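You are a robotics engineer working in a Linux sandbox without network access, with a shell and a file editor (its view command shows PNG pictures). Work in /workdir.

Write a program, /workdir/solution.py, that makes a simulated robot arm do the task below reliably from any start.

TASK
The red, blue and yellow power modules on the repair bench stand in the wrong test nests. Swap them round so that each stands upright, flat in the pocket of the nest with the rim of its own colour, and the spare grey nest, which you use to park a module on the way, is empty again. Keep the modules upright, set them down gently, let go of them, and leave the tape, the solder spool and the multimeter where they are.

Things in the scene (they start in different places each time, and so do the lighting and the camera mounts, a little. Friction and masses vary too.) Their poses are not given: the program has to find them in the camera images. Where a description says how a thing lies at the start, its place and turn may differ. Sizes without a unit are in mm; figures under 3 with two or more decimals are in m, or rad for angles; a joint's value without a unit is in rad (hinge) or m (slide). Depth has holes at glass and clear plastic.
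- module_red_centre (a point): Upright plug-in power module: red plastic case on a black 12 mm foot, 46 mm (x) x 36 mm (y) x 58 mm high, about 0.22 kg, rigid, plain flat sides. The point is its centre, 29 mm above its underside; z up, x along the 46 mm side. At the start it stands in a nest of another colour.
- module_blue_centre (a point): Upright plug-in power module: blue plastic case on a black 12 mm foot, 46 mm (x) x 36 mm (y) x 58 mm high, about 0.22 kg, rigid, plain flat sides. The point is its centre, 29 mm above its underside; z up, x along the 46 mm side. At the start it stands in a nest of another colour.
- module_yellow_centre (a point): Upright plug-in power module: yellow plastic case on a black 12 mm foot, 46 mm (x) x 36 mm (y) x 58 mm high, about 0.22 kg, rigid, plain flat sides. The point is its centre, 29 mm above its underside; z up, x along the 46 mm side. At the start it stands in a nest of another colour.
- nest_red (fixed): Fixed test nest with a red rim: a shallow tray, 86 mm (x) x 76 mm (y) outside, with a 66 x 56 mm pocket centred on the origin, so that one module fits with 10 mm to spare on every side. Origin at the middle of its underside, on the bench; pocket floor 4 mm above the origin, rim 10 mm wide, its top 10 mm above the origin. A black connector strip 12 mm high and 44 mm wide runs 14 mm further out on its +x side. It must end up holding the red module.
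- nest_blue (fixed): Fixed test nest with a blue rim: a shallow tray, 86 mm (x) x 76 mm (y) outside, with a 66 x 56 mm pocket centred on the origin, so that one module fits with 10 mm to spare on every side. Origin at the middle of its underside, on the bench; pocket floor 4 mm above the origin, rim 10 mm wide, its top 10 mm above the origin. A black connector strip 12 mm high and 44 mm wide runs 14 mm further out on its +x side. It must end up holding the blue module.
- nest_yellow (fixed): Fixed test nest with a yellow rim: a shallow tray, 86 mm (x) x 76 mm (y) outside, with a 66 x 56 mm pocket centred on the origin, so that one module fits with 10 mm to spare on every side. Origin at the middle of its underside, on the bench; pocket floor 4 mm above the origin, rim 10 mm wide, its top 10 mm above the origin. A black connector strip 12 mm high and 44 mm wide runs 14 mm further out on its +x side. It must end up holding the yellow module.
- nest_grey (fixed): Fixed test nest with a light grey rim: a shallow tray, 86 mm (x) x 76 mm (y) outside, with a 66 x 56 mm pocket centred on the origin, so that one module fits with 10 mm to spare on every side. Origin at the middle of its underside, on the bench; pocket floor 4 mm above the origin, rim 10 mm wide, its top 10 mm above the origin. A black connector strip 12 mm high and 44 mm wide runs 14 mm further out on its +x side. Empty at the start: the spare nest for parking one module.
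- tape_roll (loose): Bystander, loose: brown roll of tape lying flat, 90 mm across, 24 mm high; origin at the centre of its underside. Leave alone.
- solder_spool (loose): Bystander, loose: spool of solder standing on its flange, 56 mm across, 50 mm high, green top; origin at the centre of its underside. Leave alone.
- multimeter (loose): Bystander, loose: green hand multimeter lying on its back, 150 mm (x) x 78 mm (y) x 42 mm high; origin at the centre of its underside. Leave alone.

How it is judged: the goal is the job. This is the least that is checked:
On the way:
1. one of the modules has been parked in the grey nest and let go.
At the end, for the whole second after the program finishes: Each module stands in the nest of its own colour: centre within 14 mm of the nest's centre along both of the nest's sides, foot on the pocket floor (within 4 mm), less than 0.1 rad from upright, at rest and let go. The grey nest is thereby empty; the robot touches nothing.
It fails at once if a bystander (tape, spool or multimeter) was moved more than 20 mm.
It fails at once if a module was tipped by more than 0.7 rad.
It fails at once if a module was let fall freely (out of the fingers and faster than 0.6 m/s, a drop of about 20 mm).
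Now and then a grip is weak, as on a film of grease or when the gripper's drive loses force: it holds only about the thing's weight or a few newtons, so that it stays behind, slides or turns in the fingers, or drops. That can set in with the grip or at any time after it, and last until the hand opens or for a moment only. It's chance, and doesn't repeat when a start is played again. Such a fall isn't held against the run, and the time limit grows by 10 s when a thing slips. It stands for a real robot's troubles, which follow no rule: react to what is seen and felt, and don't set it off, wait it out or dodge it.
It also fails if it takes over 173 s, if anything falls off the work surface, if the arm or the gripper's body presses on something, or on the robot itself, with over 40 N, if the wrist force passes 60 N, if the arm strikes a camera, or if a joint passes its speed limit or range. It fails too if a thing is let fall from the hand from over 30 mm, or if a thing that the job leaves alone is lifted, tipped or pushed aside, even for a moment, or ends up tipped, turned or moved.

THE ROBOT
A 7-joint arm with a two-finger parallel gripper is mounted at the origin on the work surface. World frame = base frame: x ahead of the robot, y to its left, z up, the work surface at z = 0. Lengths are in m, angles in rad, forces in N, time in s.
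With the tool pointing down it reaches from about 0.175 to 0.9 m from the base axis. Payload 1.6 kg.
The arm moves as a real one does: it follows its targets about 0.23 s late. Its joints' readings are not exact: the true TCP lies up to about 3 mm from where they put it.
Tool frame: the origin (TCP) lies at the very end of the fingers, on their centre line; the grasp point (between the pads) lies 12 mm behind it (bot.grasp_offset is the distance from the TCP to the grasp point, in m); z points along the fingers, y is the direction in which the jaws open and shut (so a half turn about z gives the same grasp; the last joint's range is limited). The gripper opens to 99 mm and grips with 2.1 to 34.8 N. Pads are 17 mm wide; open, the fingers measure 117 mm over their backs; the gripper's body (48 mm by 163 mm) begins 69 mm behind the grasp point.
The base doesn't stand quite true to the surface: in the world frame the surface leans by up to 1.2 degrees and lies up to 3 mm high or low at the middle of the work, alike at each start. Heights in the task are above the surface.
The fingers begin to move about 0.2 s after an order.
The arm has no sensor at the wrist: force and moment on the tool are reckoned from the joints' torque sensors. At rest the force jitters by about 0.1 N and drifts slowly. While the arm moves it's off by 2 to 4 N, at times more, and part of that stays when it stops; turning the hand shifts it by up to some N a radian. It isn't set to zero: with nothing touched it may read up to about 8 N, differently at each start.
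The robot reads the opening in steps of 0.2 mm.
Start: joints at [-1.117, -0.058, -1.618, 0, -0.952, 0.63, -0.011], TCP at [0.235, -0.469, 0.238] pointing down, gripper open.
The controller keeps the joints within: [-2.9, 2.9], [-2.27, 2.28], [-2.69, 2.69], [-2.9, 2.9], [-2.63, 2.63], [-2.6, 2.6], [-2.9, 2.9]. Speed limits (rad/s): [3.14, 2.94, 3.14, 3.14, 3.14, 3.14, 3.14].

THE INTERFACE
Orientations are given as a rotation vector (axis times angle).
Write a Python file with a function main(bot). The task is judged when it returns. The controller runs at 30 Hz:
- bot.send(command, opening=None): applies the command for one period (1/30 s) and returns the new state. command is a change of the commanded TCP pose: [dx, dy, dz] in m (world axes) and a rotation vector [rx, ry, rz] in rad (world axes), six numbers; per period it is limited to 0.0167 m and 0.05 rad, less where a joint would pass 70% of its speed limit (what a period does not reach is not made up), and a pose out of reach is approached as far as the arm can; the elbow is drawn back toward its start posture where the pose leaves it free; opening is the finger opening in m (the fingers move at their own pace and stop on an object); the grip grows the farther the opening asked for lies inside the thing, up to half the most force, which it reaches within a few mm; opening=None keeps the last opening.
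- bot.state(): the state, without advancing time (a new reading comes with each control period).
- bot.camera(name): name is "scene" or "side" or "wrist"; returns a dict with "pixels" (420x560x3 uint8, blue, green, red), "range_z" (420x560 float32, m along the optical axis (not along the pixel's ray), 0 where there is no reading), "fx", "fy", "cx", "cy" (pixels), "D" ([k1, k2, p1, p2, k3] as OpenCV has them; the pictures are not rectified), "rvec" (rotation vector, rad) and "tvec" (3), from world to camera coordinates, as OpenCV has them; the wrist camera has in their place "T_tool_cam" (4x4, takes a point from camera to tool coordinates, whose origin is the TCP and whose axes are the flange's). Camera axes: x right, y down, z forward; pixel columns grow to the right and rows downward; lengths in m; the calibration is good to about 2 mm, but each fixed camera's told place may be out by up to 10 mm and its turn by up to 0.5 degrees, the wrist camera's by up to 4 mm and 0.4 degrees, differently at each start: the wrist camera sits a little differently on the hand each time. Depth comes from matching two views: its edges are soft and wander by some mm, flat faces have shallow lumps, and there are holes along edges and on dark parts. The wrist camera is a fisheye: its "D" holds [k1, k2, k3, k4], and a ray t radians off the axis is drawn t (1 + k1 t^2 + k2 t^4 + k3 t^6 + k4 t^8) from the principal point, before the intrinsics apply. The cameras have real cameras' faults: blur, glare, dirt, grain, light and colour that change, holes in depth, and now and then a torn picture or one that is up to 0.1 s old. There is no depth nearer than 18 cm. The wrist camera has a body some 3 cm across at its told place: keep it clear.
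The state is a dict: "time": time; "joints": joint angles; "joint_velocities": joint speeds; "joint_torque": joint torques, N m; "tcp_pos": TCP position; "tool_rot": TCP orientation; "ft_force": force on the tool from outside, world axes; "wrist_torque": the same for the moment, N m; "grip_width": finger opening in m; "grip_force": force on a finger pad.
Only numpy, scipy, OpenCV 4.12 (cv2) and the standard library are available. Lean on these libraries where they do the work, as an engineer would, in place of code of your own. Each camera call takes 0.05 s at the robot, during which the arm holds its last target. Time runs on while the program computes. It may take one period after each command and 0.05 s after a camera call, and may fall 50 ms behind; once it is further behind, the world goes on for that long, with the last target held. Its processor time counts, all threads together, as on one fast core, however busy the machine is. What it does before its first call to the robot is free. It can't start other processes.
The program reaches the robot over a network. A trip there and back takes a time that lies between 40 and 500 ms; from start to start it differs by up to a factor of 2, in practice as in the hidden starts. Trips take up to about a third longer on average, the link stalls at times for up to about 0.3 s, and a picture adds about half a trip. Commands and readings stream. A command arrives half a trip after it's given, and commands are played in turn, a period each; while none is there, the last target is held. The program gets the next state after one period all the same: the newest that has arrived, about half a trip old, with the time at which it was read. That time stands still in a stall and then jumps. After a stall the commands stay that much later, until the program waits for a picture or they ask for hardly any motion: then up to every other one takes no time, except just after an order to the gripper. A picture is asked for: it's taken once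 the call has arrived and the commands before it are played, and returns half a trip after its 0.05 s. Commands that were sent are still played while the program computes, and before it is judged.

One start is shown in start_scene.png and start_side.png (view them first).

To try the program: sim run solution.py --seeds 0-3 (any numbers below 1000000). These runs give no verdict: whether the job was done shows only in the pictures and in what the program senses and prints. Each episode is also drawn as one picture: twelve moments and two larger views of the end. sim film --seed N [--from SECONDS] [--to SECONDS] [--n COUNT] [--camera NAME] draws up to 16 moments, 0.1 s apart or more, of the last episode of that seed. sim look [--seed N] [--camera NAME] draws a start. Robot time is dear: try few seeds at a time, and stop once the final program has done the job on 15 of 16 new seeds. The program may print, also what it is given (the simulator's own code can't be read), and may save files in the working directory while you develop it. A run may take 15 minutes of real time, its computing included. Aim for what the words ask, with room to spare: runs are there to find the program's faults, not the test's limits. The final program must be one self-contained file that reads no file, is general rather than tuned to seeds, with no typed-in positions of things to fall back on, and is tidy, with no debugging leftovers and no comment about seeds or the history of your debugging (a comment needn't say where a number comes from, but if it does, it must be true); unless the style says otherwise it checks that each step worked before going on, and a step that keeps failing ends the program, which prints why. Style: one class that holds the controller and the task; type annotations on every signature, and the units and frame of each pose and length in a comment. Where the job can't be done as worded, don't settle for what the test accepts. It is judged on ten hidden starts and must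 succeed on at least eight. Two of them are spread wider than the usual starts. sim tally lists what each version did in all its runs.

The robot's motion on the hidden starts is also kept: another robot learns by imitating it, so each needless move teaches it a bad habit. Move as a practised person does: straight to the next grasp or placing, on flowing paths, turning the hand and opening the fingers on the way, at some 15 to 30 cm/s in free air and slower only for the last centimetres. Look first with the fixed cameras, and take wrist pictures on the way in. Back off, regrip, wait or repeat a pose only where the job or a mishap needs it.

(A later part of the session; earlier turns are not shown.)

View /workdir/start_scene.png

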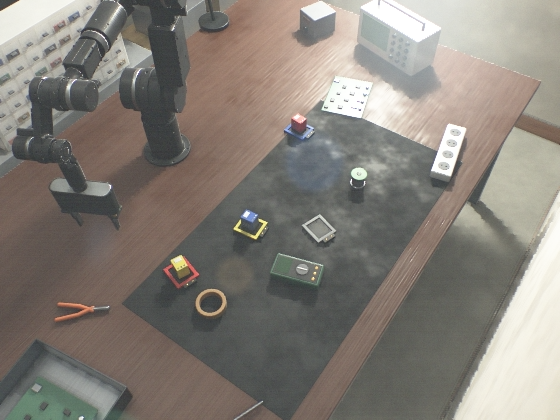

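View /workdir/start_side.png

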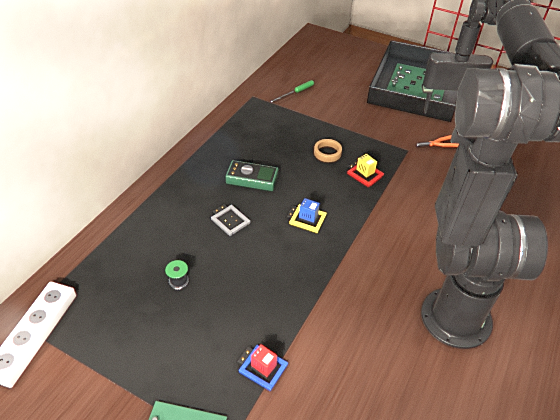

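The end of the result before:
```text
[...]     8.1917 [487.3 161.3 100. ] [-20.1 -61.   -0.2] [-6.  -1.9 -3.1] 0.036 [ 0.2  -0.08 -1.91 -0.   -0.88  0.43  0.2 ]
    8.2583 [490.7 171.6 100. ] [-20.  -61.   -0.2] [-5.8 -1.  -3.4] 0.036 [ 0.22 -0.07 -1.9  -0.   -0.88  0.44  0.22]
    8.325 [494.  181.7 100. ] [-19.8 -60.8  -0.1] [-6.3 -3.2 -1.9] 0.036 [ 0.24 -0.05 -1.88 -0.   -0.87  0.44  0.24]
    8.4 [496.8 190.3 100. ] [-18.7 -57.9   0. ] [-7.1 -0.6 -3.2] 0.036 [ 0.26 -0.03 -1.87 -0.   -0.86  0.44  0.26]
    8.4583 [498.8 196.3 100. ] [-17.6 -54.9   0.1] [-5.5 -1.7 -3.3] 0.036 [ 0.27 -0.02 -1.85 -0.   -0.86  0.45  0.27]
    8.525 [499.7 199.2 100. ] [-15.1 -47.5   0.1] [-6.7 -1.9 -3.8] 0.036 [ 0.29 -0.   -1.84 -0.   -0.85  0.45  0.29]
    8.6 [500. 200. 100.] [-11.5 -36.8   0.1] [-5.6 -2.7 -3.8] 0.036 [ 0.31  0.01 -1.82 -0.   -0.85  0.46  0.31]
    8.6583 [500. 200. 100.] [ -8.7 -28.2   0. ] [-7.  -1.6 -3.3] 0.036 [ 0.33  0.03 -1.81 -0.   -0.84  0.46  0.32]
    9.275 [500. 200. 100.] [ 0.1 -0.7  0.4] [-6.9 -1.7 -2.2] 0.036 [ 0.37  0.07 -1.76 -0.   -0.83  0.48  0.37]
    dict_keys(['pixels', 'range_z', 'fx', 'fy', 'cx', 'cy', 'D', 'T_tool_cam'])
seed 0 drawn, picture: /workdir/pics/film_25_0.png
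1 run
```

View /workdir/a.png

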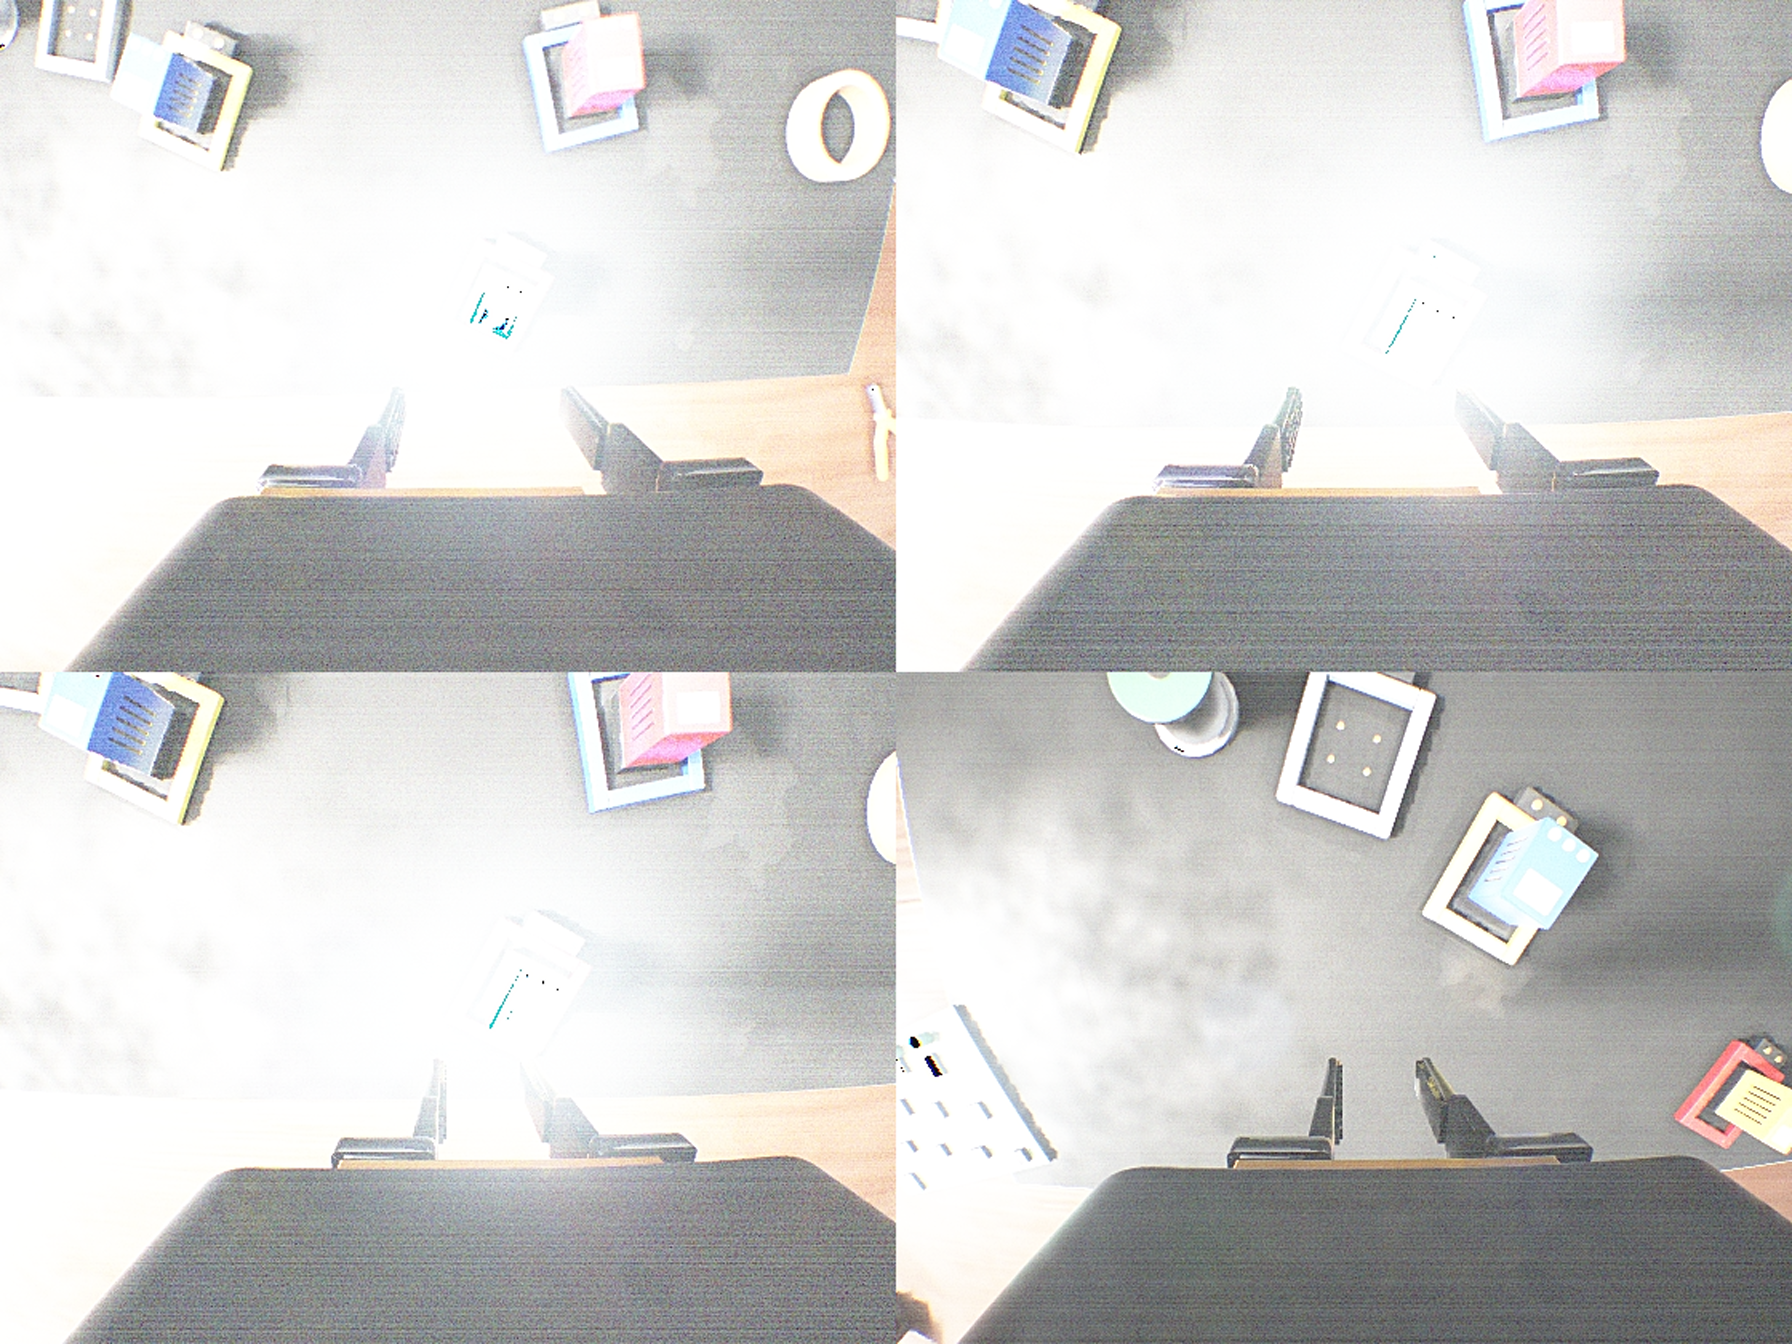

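```bash
cd /workdir; cat > v2.py <<'E'
import pickle,cv2,numpy as np
from scipy.spatial.transform import Rotation as R
l,p=pickle.load(open('data/probe.pkl','rb'))
def hm(i):
    _,c,s=p[i]
    v,u=np.mgrid[:420,:560]
    K=np.array([[c['fx'],0,c['cx']],[0,c['fy'],c['cy']],[0,0,1]])
    n=cv2.fisheye.undistortPoints(np.stack([u,v],-1).reshape(-1,1,2).astype(float),K,c['D']).reshape(420,560,2)
    P=np.dstack([n,np.ones((420,560))])*c['range_z'][...,None]
    T=c['T_tool_cam'];W=(P@T[:3,:3].T+T[:3,3])@R.from_rotvec(s['tool_rot']).as_matrix().T+s['tcp_pos']
    m=(c['range_z']>0)&(abs(W[...,2])<.015)
    A=np.c_[W[m][:,:2]-[.5,0],np.ones(m.sum())];co=np.linalg.lstsq(A,W[m][:,2])[0];print(i,co,np.std(A@co-W[m][:,2]))
    im=cv2.applyColorMap(np.clip((W[...,2]+.015)/.085*255,0,255).astype(np.uint8),cv2.COLORMAP_TURBO); im[c['range_z']==0]=0
    return im
for i in range(7):hm(i)
cv2.imwrite('a.png',cv2.resize(np.vstack([np.hstack([hm(i) for i in k]) for k in((1,3),(4,6))]),None,fx=1.6,fy=1.6,interpolation=cv2.INTER_NEAREST))
import glob
ds=[pickle.load(open(f,'rb')) for f in glob.glob('data/s*.pkl')]
ds=[d for d in ds if 'wrist0' in d]
p=[(0,d['wrist0'],d['state']) for d in ds]
for i in range(6):hm(i)
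cv2.imwrite('b.png',np.vstack([np.hstack([d['wrist0']['pixels'] for d in ds[i:i+3]]) for i in (0,3)]))
E
python3 v2.py
```

View /workdir/a.png

View /workdir/b.png

```text
0 [ 0.01943138  0.0030319  -0.00012128] 0.002291628147444842
1 [0.01957387 0.00273863 0.00143036] 0.0022433652493163737
2 [ 0.0224877   0.00235111 -0.00284727] 0.002254235315311425
3 [0.02030426 0.0029501  0.0012161 ] 0.0021117413993864613
4 [0.02014752 0.00289457 0.00170887] 0.002059235666100485
5 [0.01549752 0.00831085 0.00056666] 0.002387785363683706
6 [0.01548351 0.00859605 0.00059584] 0.002406003781936839
1 [0.01957387 0.00273863 0.00143036] 0.0022433652493163737
3 [0.02030426 0.0029501  0.0012161 ] 0.0021117413993864613
4 [0.02014752 0.00289457 0.00170887] 0.002059235666100485
6 [0.01548351 0.00859605 0.00059584] 0.002406003781936839
0 [ 0.01220519 -0.00210492 -0.00697186] 0.0021763089264050036
1 [ 0.01152183 -0.00472615 -0.00481747] 0.0022064055375420224
2 [ 1.64722144e-02 -1.66072550e-03  6.65015106e-05] 0.001827253799543528
3 [ 0.01368229 -0.0014483   0.00143961] 0.001897422778377381
4 [ 0.01253239 -0.00272605 -0.00243058] 0.0018729764664605682
5 [ 0.00926795 -0.00626923 -0.00714905] 0.0021279276504389036
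```

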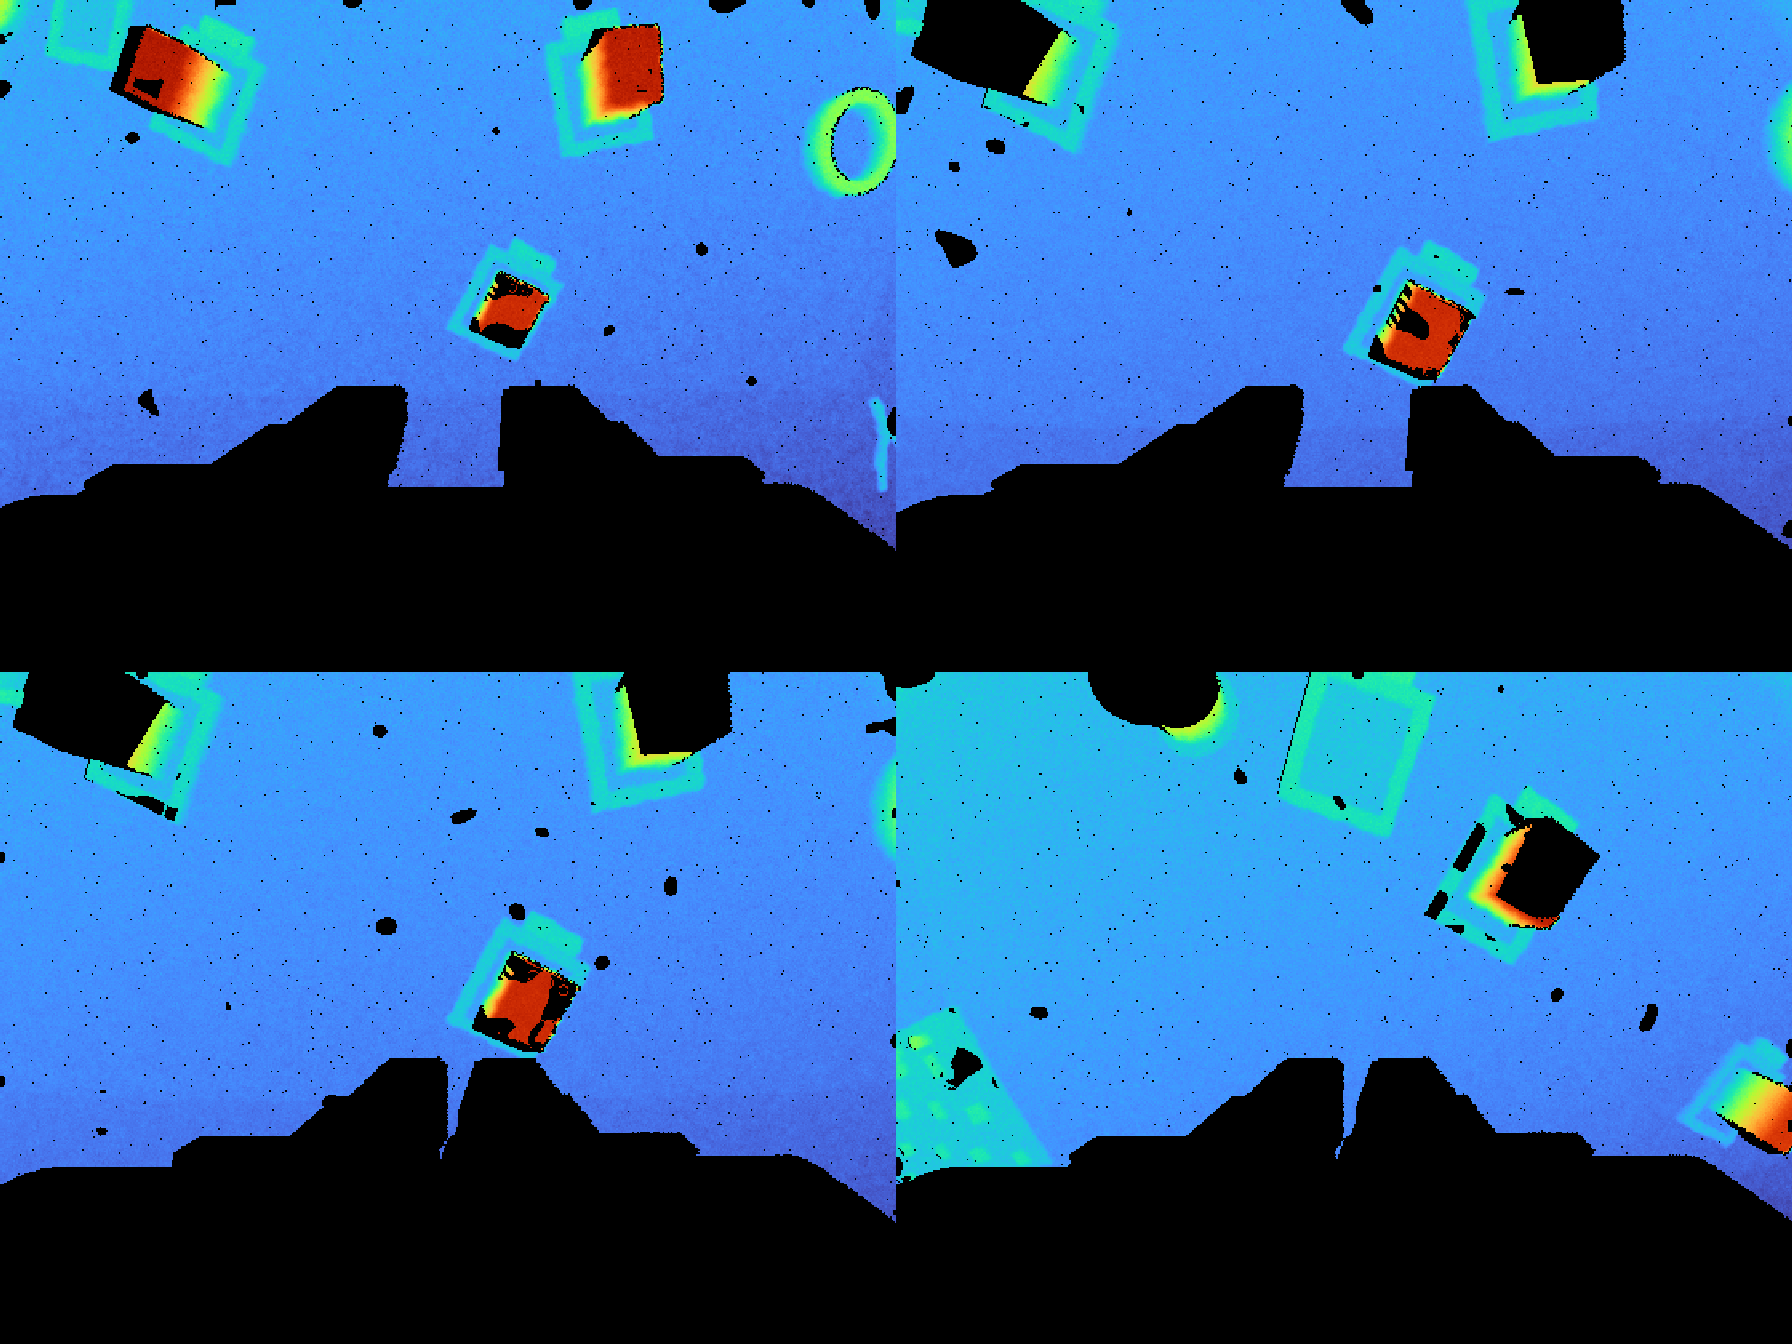

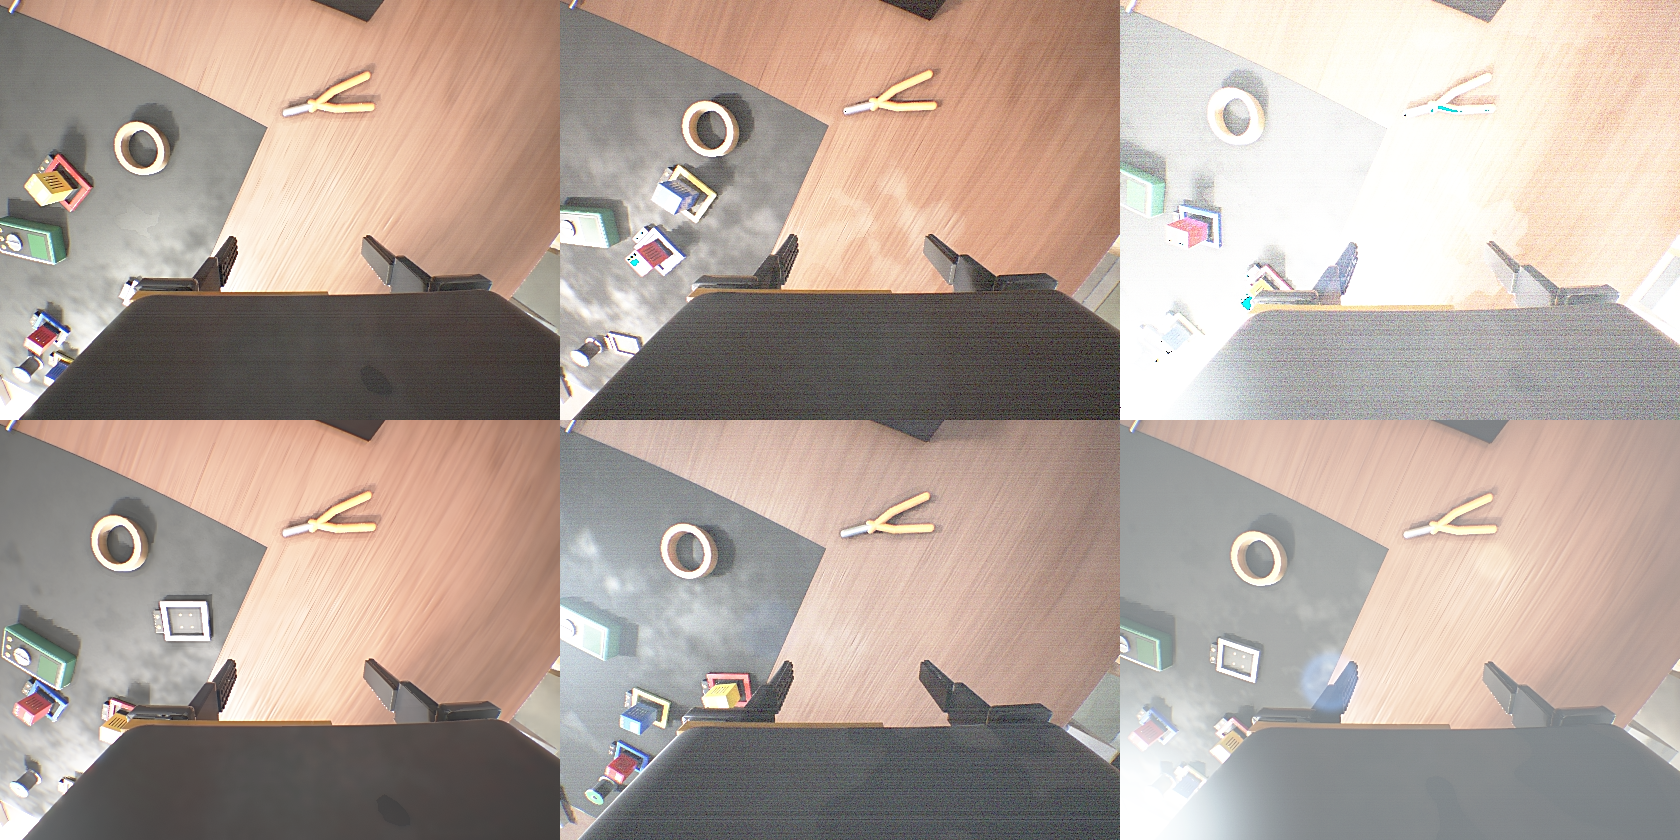

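```bash
cd /workdir; cat > per.py <<'E'
"""Sort three power modules into the test nests of their own colours.

The fixed cameras tell by colour what stands where. The wrist camera's depth gives the exact
poses on the way in (its colours are often lost in glare). Each module is set down by touch.

Units are m, rad, s and N. Poses are in the world (robot base) frame unless stated otherwise.
"""
from __future__ import annotations

import itertools
from typing import Any, Callable

import cv2
import numpy as np
from scipy import ndimage, optimize, special
from scipy.spatial.transform import Rotation

Array = np.ndarray
View = dict[str, Array]  # an undistorted picture with its geometry, see make_view
Plane = Array  # (a, b, c) of z = a x + b y + c; m, world
Pose = Array  # (x, y, z, yaw, lean about x, lean about y); m and rad, world

COLOURS = ("red", "blue", "yellow")
SPARE = "grey"

# Sizes in m, in each thing's own frame; heights from its underside.
MODULE_HALF = np.array([0.023, 0.018])
MODULE_HEIGHT = 0.058
NEST_HALF = np.array([0.043, 0.038])
POCKET_HALF = np.array([0.033, 0.028])
STRIP_HALF = np.array([0.007, 0.022])
FLOOR_HEIGHT = 0.004
RIM_HEIGHT = 0.010
STRIP_HEIGHT = 0.012

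# The part of the bench that is searched: what the arm can reach ahead of it; m, world.
BENCH_CENTRE = np.array([0.53, 0.0])
BENCH_HALF = np.array([0.39, 0.60])
REACH = (0.22, 0.89)  # m from the base axis
COARSE_CELL = 0.003  # m, grid of the fixed cameras' plan views
FINE_CELL = 0.002  # m, grid of the wrist camera's plan views


# ---------------------------------------------------------------- geometry

def wrap(angle: float, period: float) -> float:
    """The equivalent of an angle (rad) that is nearest to zero."""
    return (angle + period / 2) % period - period / 2


def to_local(xy: Array, centre: Array, yaw: float) -> Array:
    """World points (m) in the level frame with the given centre (m, world) and yaw (rad)."""
    cos, sin = np.cos(yaw), np.sin(yaw)
    return (xy - centre) @ np.array([[cos, -sin], [sin, cos]])


def plane_z(plane: Plane, xy: Array) -> Array:
    """World z (m) of a plane at the world points xy (m)."""
    return xy[..., 0] * plane[0] + xy[..., 1] * plane[1] + plane[2]


def make_grid(centre: Array, half: Array | float, cell: float) -> Array:
    """Rows x columns x 2 points (m) around a centre; x grows with the column, y with the row."""
    nx, ny = np.round(np.broadcast_to(half, 2) / cell).astype(int)
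    return centre + cell * np.dstack(np.meshgrid(np.arange(-nx, nx + 1), np.arange(-ny, ny + 1)))


def soft_box(xy: Array, half: Array) -> Array:
    """1 inside and 0 outside a centred rectangle, with soft edges; m, rectangle's frame."""
    inside = special.expit((half - np.abs(xy)) / 0.0008)
    return inside[..., 0] * inside[..., 1]


def nest_relief(xy: Array) -> Array:
    """Height (m) of an empty nest above the bench at the points xy (m, nest frame)."""
    strip_centre = np.array([NEST_HALF[0] + STRIP_HALF[0], 0.0])
    return (RIM_HEIGHT * soft_box(xy, NEST_HALF)
            - (RIM_HEIGHT - FLOOR_HEIGHT) * soft_box(xy, POCKET_HALF)
            + STRIP_HEIGHT * soft_box(xy - strip_centre, STRIP_HALF))


# ---------------------------------------------------------------- pictures

def make_view(shot: dict[str, Any], rotation: Array, origin: Array) -> View:
    """Undistort a picture. rotation takes camera to world axes; origin is in m, world."""
    matrix = np.array([[shot["fx"], 0, shot["cx"]], [0, shot["fy"], shot["cy"]], [0, 0, 1]])
    rows, columns = shot["range_z"].shape
    lens = cv2.fisheye if "T_tool_cam" in shot else cv2
    maps = lens.initUndistortRectifyMap(
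        matrix, np.asarray(shot["D"], float), np.eye(3), matrix, (columns, rows), cv2.CV_32FC1)
    depth = cv2.remap(shot["range_z"], *maps, cv2.INTER_NEAREST)
    depth[depth <= 0] = np.nan
    v, u = np.indices(depth.shape, np.float32)
    to_world = np.column_stack([rotation @ np.linalg.inv(matrix), origin])
    return {
        "pixels": cv2.remap(shot["pixels"], *maps, cv2.INTER_LINEAR).astype(np.float32),
        "points": cv2.transform(cv2.merge([u * depth, v * depth, depth]), to_world),  # m, world
        "projection": matrix @ np.column_stack([rotation.T, -rotation.T @ origin]),
    }


def plan_view(view: View, layer: str, grid: Array, plane: Plane, height: float) -> Array:
    """The "pixels" or "points" seen through a grid (m, world) at a height (m) above a plane."""
    corners = np.array([grid[0, 1], grid[1, 0], grid[0, 0]])
    basis = np.column_stack([corners, plane_z(plane, corners) + height, np.ones(3)])
    basis[:2] -= basis[2]
    sampling, blank = (cv2.INTER_NEAREST, np.nan) if layer == "points" else (cv2.INTER_LINEAR, 0)
    return cv2.warpPerspective(view[layer], view["projection"] @ basis.T, grid.shape[1::-1],
                               flags=sampling | cv2.WARP_INVERSE_MAP, borderValue=(blank,) * 3)


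def height_above(points: Array, plane: Plane) -> Array:
    """Height (m) of world points (m) above a plane; NaN where there is no depth."""
    return points[..., 2] - plane_z(plane, points)


def fit_plane(points: Array, bands: tuple[float, ...]) -> Plane:
    """The main, near-level plane of N x 3 world points (m), fitted in narrowing bands (m)."""
    plane = np.array([0.0, 0.0, np.median(points[:, 2])])
    for band in bands:
        near = points[np.abs(height_above(points, plane)) < band].astype(float)
        if len(near) > 10:
            plane = np.linalg.lstsq(np.insert(near[:, :2], 2, 1, axis=1), near[:, 2], rcond=None)[0]
    return plane


def fit_bench(view: View, centre: Array, radius: float, band: float) -> Plane | None:
    """The bench within a radius (m) of a centre (m, world); band (m) covers the depth noise."""
    points = view["points"][::4, ::4].reshape(-1, 3)
    points = points[(np.linalg.norm(points[:, :2] - centre, axis=1) < radius)
                    & (np.abs(points[:, 2]) < 0.05)]
    return fit_plane(points, (4 * band, 2 * band, band, band)) if len(points) > 100 else None


def correlate(image: Array, kernel: Array) -> Array:
    """Correlate an image with a centred kernel."""
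    return cv2.filter2D(image.astype(np.float32), -1, kernel.astype(np.float32),
                        borderType=cv2.BORDER_CONSTANT)


def peak(scores: Array) -> tuple[int, ...]:
    """Index of the highest score."""
    return np.unravel_index(np.argmax(scores), scores.shape)


# ---------------------------------------------------------------- fixed cameras

def colour_strength(pixels: Array, colour: str) -> Array:
    """How strongly each pixel shows a colour, in grey levels."""
    blue, green, red = cv2.split(pixels)
    if colour == "red":
        return np.maximum(red - green - np.abs(green - blue), 0)
    if colour == "blue":
        return np.maximum(blue - red, 0)
    if colour == "yellow":
        return np.maximum(np.minimum(red, green) - blue - 0.7 * np.abs(red - green), 0)
    return np.minimum(np.minimum(red, green), blue)


def module_scores(view: View, bench: Plane, grid: Array) -> dict[str, Array]:
    """Per colour, the evidence for a module's top in each cell of a coarse grid (m, world)."""
    pixels = plan_view(view, "pixels", grid, bench, MODULE_HEIGHT)
    height = height_above(plan_view(view, "points", grid, bench, MODULE_HEIGHT), bench)
    raised = np.where(np.isnan(height), 0.3, np.abs(height - MODULE_HEIGHT) < 0.028)
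    scores = {}
    for colour in COLOURS:
        strength = colour_strength(pixels, colour) * raised
        scores[colour] = cv2.blur(strength, (13, 13)) - cv2.blur(strength, (35, 35))
    return scores


def rim_scores(strength: Array, yaws: Array) -> Array:
    """Evidence for a nest's rim, per yaw (rad) and cell of a coarse plan view.

    Each piece of the rim has to stand out from both the pocket and the bench beside it.
    """
    margin = 24  # cells
    rows, columns = strength.shape
    smooth = np.pad(cv2.GaussianBlur(strength, (0, 0), 0.8).astype(np.uint8), margin, "edge")
    root = np.sqrt(np.arange(256)).round().astype(np.uint8)
    middle = (NEST_HALF + POCKET_HALF) / 2
    pieces = [middle * (normal + along * normal[::-1]) + np.outer([0, -0.009, 0.009], normal)
              for normal in np.array([[1, 0], [-1, 0], [0, 1], [0, -1]])
              for along in (-0.65, 0.0, 0.65)]  # m, nest frame: on, inside and outside the rim
    scores = np.zeros((len(yaws), rows, columns), np.uint8)
    for score, yaw in zip(scores, yaws):
        shifts = margin + np.round(to_local(np.array(pieces), np.zeros(2), -yaw) / COARSE_CELL)
        for piece in shifts.astype(int):
            rim, inside, outside = (smooth[y:y + rows, x:x + columns] for x, y in piece)
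            score += cv2.LUT(cv2.subtract(rim, cv2.max(inside, outside)), root)
    return scores


def agree(scores: list[Array], grid: Array) -> tuple[float, int, Array]:
    """Join the cameras' layers x rows x columns scores, allowing for their calibration errors.

    Returns the best joint score, its layer and its place (m, world).
    """
    slack = 5  # cells
    window = np.ones((2 * slack + 1,) * 2, np.uint8)
    joint = sum(np.array([cv2.dilate(layer, window) for layer in own], np.float32)
                for own in scores)
    layer, row, column = peak(joint)
    near = np.s_[max(row - slack, 0):row + slack + 1, max(column - slack, 0):column + slack + 1]
    places = [grid[near][peak(own[layer][near])] for own in scores]
    weights = [max(float(own[layer][near].max()), 1e-3) ** 2 for own in scores]
    return float(joint[layer, row, column]), layer, np.average(places, axis=0, weights=weights)


def spot_modules(views: list[tuple[View, Plane]]) -> dict[str, tuple[float, Array]]:
    """Per colour, the score and rough place (m, world) of the module."""
    grid = make_grid(BENCH_CENTRE, BENCH_HALF, COARSE_CELL)
    reachable = within_reach(grid)
    scores = [module_scores(view, bench, grid) for view, bench in views]
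    return {colour: agree([(own[colour] * reachable)[None] for own in scores], grid)[::2]
            for colour in COLOURS}


def spot_nest(views: list[tuple[View, Plane]], colour: str, grid: Array,
              allowed: Array) -> tuple[float, Pose]:
    """Score and rough pose (yaw up to a half turn) of a nest in the allowed cells of a grid."""
    yaws = np.linspace(-np.pi / 2, np.pi / 2, 24, endpoint=False)
    scores = [rim_scores(colour_strength(plan_view(view, "pixels", grid, bench, RIM_HEIGHT),
                                         colour), yaws) * allowed for view, bench in views]
    score, layer, xy = agree(scores, grid)
    z = np.mean([plane_z(bench, xy) for _, bench in views])
    return score, np.array([*xy, z, yaws[layer], 0.0, 0.0])


def within_reach(xy: Array) -> Array:
    """Whether the hand can work at the world points xy (m)."""
    radius = np.hypot(xy[..., 0], xy[..., 1])
    return (radius > REACH[0]) & (radius < REACH[1])


# ---------------------------------------------------------------- wrist camera

def fit_shape(shape: Callable[[Array], Array], seen: Array, places: Array, grid: Array,
              allowed: Array, yaws: Array) -> tuple[Array, float, float]:
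    """Fit a relief (0 to about 1, given in its own frame) to the values seen on a fine grid.

    seen is NaN where unknown; places (m, world) is where each value was measured. Returns
    (x, y, yaw) in m and rad, world, the mean misfit, and the share of the shape that was seen.
    """
    known = np.isfinite(seen)
    values = np.where(known, seen, 0.0)
    patch = make_grid(np.zeros(2), 0.064, FINE_CELL)
    templates = [shape(to_local(patch, np.zeros(2), yaw)) for yaw in yaws]
    gains = np.array([2 * correlate(values, t) - correlate(known, t * t) for t in templates])
    layer, row, column = peak(np.where(allowed, gains, -np.inf))
    start = np.array([*grid[row, column], yaws[layer]])
    body = shape(to_local(grid, start[:2], start[2])) > 0.7
    used = known & ndimage.binary_dilation(body, iterations=4)
    if used.sum() < 50:
        return start, 1.0, 0.0
    xy, target = places[used], seen[used]

    def misfit(pose: Array) -> Array:
        return shape(to_local(xy, pose[:2], pose[2])) - target

    fit = optimize.least_squares(misfit, start, x_scale=[0.001, 0.001, 0.03], loss="soft_l1",
                                 f_scale=0.3, max_nfev=10, ftol=1e-4)
    return fit.x, float(np.abs(fit.fun).mean()), float((values[body] > 0.6).mean())


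def measure_nest(view: View, guess: Pose) -> Pose | None:
    """Pose of the nest near a guess, from its relief in the wrist camera's depth."""
    bench = fit_bench(view, guess[:2], 0.16, 0.002)
    if bench is None:
        return None
    grid = make_grid(guess[:2], 0.10, FINE_CELL)
    points = plan_view(view, "points", grid, bench, RIM_HEIGHT)
    height = height_above(points, bench)
    height[np.abs(height) > STRIP_HEIGHT + 0.004] = np.nan
    yaws = guess[3] + np.add.outer(np.arange(4) * np.pi / 2, [-0.2, 0.0, 0.2]).ravel()

    def shape(xy: Array) -> Array:
        return nest_relief(xy) / RIM_HEIGHT

    fit, misfit, share = fit_shape(shape, height / RIM_HEIGHT, points[..., :2], grid,
                                   np.linalg.norm(grid - guess[:2], axis=2) < 0.045, yaws)
    L=to_local(points[...,:2],fit[:2],fit[2]);m=nest_relief(L);print('  nestfit',np.round(fit-guess[[0,1,3]],4),'z',np.round([plane_z(bench,fit[:2]),guess[2]],4),round(misfit,3),round(share,2),'rim',np.nanmedian(height[abs(m-.01)<.0004]).round(4),'floor',np.nanmedian(height[(abs(L)<POCKET_HALF-.003).all(-1)]).round(4)) #DBG
    if misfit > 0.2 or share < 0.25:
        return None
    return np.array([*fit[:2], plane_z(bench, fit[:2]), fit[2], 0.0, 0.0])


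def measure_module(view: View, guess: Array, radius: float) -> Pose | None:
    """Pose of the top face of the module standing within a radius (m) of a guess (m, world)."""
    bench = fit_bench(view, guess, 0.16, 0.002)
    if bench is None:
        return None
    grid = make_grid(guess, radius + 0.04, FINE_CELL)
    allowed = np.linalg.norm(grid - guess, axis=2) < radius
    points = plan_view(view, "points", grid, bench, MODULE_HEIGHT)
    tops = np.abs(height_above(points, bench) - MODULE_HEIGHT - 0.008) < 0.013
    if (tops & allowed).sum() < 40:
        return None
    face = fit_plane(points[tops & allowed], (0.008, 0.004, 0.002, 0.0015))
    height = height_above(plan_view(view, "points", grid, face, 0.0), face)
    seen = np.where(height < 0.006, height > -0.006, np.nan)

    def shape(xy: Array) -> Array:
        return soft_box(xy, MODULE_HALF)

    fit, misfit, share = fit_shape(shape, seen, grid, grid, allowed,
                                   np.linspace(0, np.pi, 12, endpoint=False))
    print('  modfit',np.round(fit[:2]-guess,4),round(fit[2],3),round(misfit,3),round(share,2),'h',(plane_z(face,fit[:2])-plane_z(bench,fit[:2])).round(4),(face-bench)[:2].round(3)) #DBG
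    if misfit > 0.2 or share < 0.25:
        return None
    slope = np.arctan(face[:2] - bench[:2])
    return np.array([*fit[:2], plane_z(face, fit[:2]), fit[2], slope[1], -slope[0]])
E
cat > t1.py <<'E'
from per import *
import pickle,glob,time
cv2.setNumThreads(1)
ims=[]
for f in sorted(glob.glob('data/s*.pkl')):
    d=pickle.load(open(f,'rb'));t=time.process_time();views=[]
    for n in('side0','scene0'):
        c=d[n];Rm=Rotation.from_rotvec(c['rvec']).as_matrix().T
        v=make_view(c,Rm,-Rm@c['tvec']);views.append((v,fit_bench(v,BENCH_CENTRE,.45,.008)))
    m=spot_modules(views);out='';ns=[]
    G=make_grid(BENCH_CENTRE,BENCH_HALF,COARSE_CELL);al=within_reach(G)
    for c,(s,xy) in m.items():
        g=make_grid(xy,.09,COARSE_CELL);r=[spot_nest(views,k,g,np.linalg.norm(g-xy,axis=2)<.035) for k in COLOURS]
        out+=f' {c[0]} {s:.0f} {[int(a[0]) for a in r]}';ns.append(max(r,key=lambda a:a[0])[1]);al&=np.linalg.norm(G-xy,axis=2)>.07
    s,p=spot_nest(views,'grey',G,al);ns.append(p);t=time.process_time()-t
    s2,_=spot_nest(views,'grey',G,al&(np.linalg.norm(G-p[:2],axis=2)>.06))
    print(f,out,s,s2,np.degrees([n[3] for n in ns]).round(),round(t,2))
    im=plan_view(views[0][0],'pixels',G,views[0][1],.01).astype(np.uint8)
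    for n in ns: cv2.polylines(im,[np.round((to_local(NEST_HALF*np.array([[1,1],[1,-1],[-1,-1],[-1,1]]),0,-n[3])+n[:2]-G[0,0])/.003).astype(np.int32)],True,(0,255,0))
    ims.append(im[::-1])
cv2.imwrite('a.png',np.vstack([np.hstack(ims[i:i+6]) for i in range(0,24,6)]))
l,p=pickle.load(open('data/probe.pkl','rb'))
for _,c,s in p[:5]:
    t=time.process_time();Rt=Rotation.from_rotvec(s['tool_rot']).as_matrix();T=c['T_tool_cam']
    v=make_view(c,Rt@T[:3,:3],s['tcp_pos']+Rt@T[:3,3])
    print(measure_nest(v,np.array([.41,-.13,0,-.4,0,0])),measure_module(v,np.array([.41,-.13]),.04),time.process_time()-t)
E
python3 t1.py
```

View /workdir/a.png

```text
data/s12169.pkl  r 136 [36, 123, 10] b 77 [24, 32, 88] y 79 [93, 9, 29] 230.0 95.0 [-22.   0. -30.  15.] 0.67
data/s15793.pkl  r 98 [38, 98, 22] b 126 [22, 31, 96] y 86 [101, 13, 34] 197.0 90.0 [-22.   7. -22.  15.] 0.67
data/s19483.pkl  r 163 [39, 124, 7] b 127 [14, 36, 125] y 96 [125, 0, 34] 248.0 101.0 [ -8.  15. -30.  22.] 0.65
data/s19556.pkl  r 139 [38, 130, 25] b 99 [27, 31, 97] y 118 [117, 6, 35] 238.0 107.0 [ 15. -22.  22.   0.] 0.66
data/s24685.pkl  r 118 [40, 110, 21] b 76 [35, 40, 119] y 111 [118, 3, 40] 239.0 91.0 [-15.   0. -22.  -8.] 0.67
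data/s25320.pkl  r 115 [48, 110, 17] b 103 [30, 35, 95] y 83 [83, 8, 35] 221.0 116.0 [-30. -15.  75.  22.] 0.66
data/s29864.pkl  r 118 [32, 115, 12] b 107 [28, 32, 108] y 106 [115, 1, 36] 238.0 82.0 [  7.   0. -30.   7.] 0.68
data/s33579.pkl  r 126 [32, 120, 19] b 129 [20, 34, 96] y 58 [89, 6, 26] 191.0 91.0 [ 15. -15. -15.   7.] 0.71
data/s47766.pkl  r 127 [36, 112, 9] b 97 [24, 37, 108] y 108 [117, 5, 29] 217.0 101.0 [-30. -22. -22.   7.] 0.69
data/s49591.pkl  r 125 [38, 123, 10] b 133 [17, 35, 109] y 104 [94, 0, 30] 214.0 93.0 [22. 15. -8. 30.] 0.69
data/s5368.pkl  r 158 [40, 143, 13] b 104 [21, 37, 109] y 85 [100, 3, 28] 230.0 105.0 [ 15. -30.   7.  15.] 0.68
data/s59391.pkl  r 158 [37, 114, 13] b 92 [31, 35, 132] y 112 [125, 5, 35] 224.0 89.0 [-8. 15. -8. 15.] 0.69
data/s6940.pkl  r 123 [45, 117, 16] b 118 [17, 41, 95] y 88 [106, 4, 29] 216.0 103.0 [  7.  15. -22. -30.] 0.69
data/s6980.pkl  r 141 [34, 139, 20] b 93 [23, 29, 96] y 115 [116, 4, 30] 175.0 103.0 [ 15. -30. -30. -15.] 0.7
data/s71857.pkl  r 145 [39, 141, 15] b 124 [9, 36, 120] y 120 [127, 7, 38] 179.0 88.0 [ 15.  -8. -15.  22.] 0.69
data/s82012.pkl  r 143 [37, 108, 16] b 93 [34, 39, 127] y 136 [131, 0, 36] 208.0 90.0 [-15.   0.   7.  22.] 0.69
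data/s82113.pkl  r 183 [41, 155, 15] b 113 [21, 40, 114] y 107 [124, 0, 31] 229.0 105.0 [ 30. -15.   0.  15.] 0.69
data/s85034.pkl  r 137 [47, 132, 16] b 129 [11, 42, 120] y 116 [148, 4, 35] 226.0 104.0 [-8.  7. 30.  0.] 0.69
data/s86328.pkl  r 172 [39, 136, 15] b 91 [26, 35, 113] y 118 [145, 5, 35] 232.0 108.0 [ 22. -22.  15.  15.] 0.68
data/s94423.pkl  r 115 [35, 119, 13] b 64 [19, 34, 62] y 51 [98, 19, 33] 233.0 104.0 [ -8. -15.  15.  -8.] 0.67
data/s94532.pkl  r 138 [49, 126, 11] b 129 [8, 44, 116] y 111 [126, 7, 40] 237.0 101.0 [-22.   7. -15.   0.] 0.67
data/s96061.pkl  r 122 [45, 91, 18] b 119 [23, 32, 129] y 83 [75, 4, 38] 217.0 97.0 [  7.   7.  -8. -30.] 0.68
data/s97113.pkl  r 110 [39, 114, 17] b 149 [14, 35, 116] y 95 [92, 2, 34] 234.0 98.0 [-15.  -8. -22.  -8.] 0.66
data/s97502.pkl  r 143 [43, 148, 7] b 135 [19, 40, 131] y 116 [143, 2, 37] 253.0 103.0 [-30.  15. -15.  -8.] 0.64
  nestfit [ 0.0069 -0.0112 -0.0606] z [-0.0025  0.    ] 0.106 0.84 rim 0.0093 floor 0.0041
  modfit [ 0.0119 -0.0083] 2.699 0.044 0.67 h 0.0612 [-0.007 -0.006]
[ 0.41690552 -0.14121473 -0.0024611  -0.46056548  0.          0.        ] [ 0.42191327 -0.13831549  0.05887196  2.69860479 -0.00602887  0.00717224] 0.06769374099999936
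  nestfit [ 0.004  -0.0173 -0.0788] z [-0.001  0.   ] 0.111 0.8 rim 0.0094 floor 0.0049
  modfit [ 0.0084 -0.0144] 2.685 0.047 0.59 h 0.0613 [-0.014  0.003]
[ 0.41400781 -0.14732317 -0.0009609  -0.47884599  0.          0.        ] [ 0.41837988 -0.14438976  0.06046897  2.68500864  0.00346736  0.01406372] 0.06354885900000085
  nestfit [ 0.0044 -0.0179 -0.0797] z [-0.0054  0.    ] 0.111 0.67 rim 0.0093 floor 0.0047
  modfit [ 0.0084 -0.015 ] 2.683 0.05 0.61 h 0.0615 [0.003 0.001]
[ 0.41438539 -0.14793378 -0.00539763 -0.47970789  0.          0.        ] [ 4.18435544e-01 -1.45010974e-01  5.61623648e-02  2.68344441e+00
  1.16742485e-03 -2.62927995e-03] 0.06118740699999847
  nestfit [ 0.0034 -0.0177 -0.0807] z [-0.0013  0.    ] 0.105 0.64 rim 0.0093 floor 0.0045
  modfit [ 0.0083 -0.0145] 2.723 0.047 0.76 h 0.0615 [-0.    -0.007]
[ 0.41343676 -0.14768317 -0.00125569 -0.48066217  0.          0.        ] [ 4.18269791e-01 -1.44476115e-01  6.03332511e-02  2.72255917e+00
 -7.19678391e-03  1.21738504e-04] 0.060372756000003136
  nestfit [ 0.0036 -0.0177 -0.0738] z [-0.0006  0.    ] 0.106 0.66 rim 0.0093 floor 0.0042
  modfit [ 0.0089 -0.0144] 2.727 0.042 0.6 h 0.0614 [-0.006 -0.01 ]
[ 0.41360864 -0.14767813 -0.00064984 -0.47376663  0.          0.        ] [ 0.41891184 -0.14438279  0.06087995  2.72684343 -0.00952705  0.00566358] 0.06098504699999907
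```

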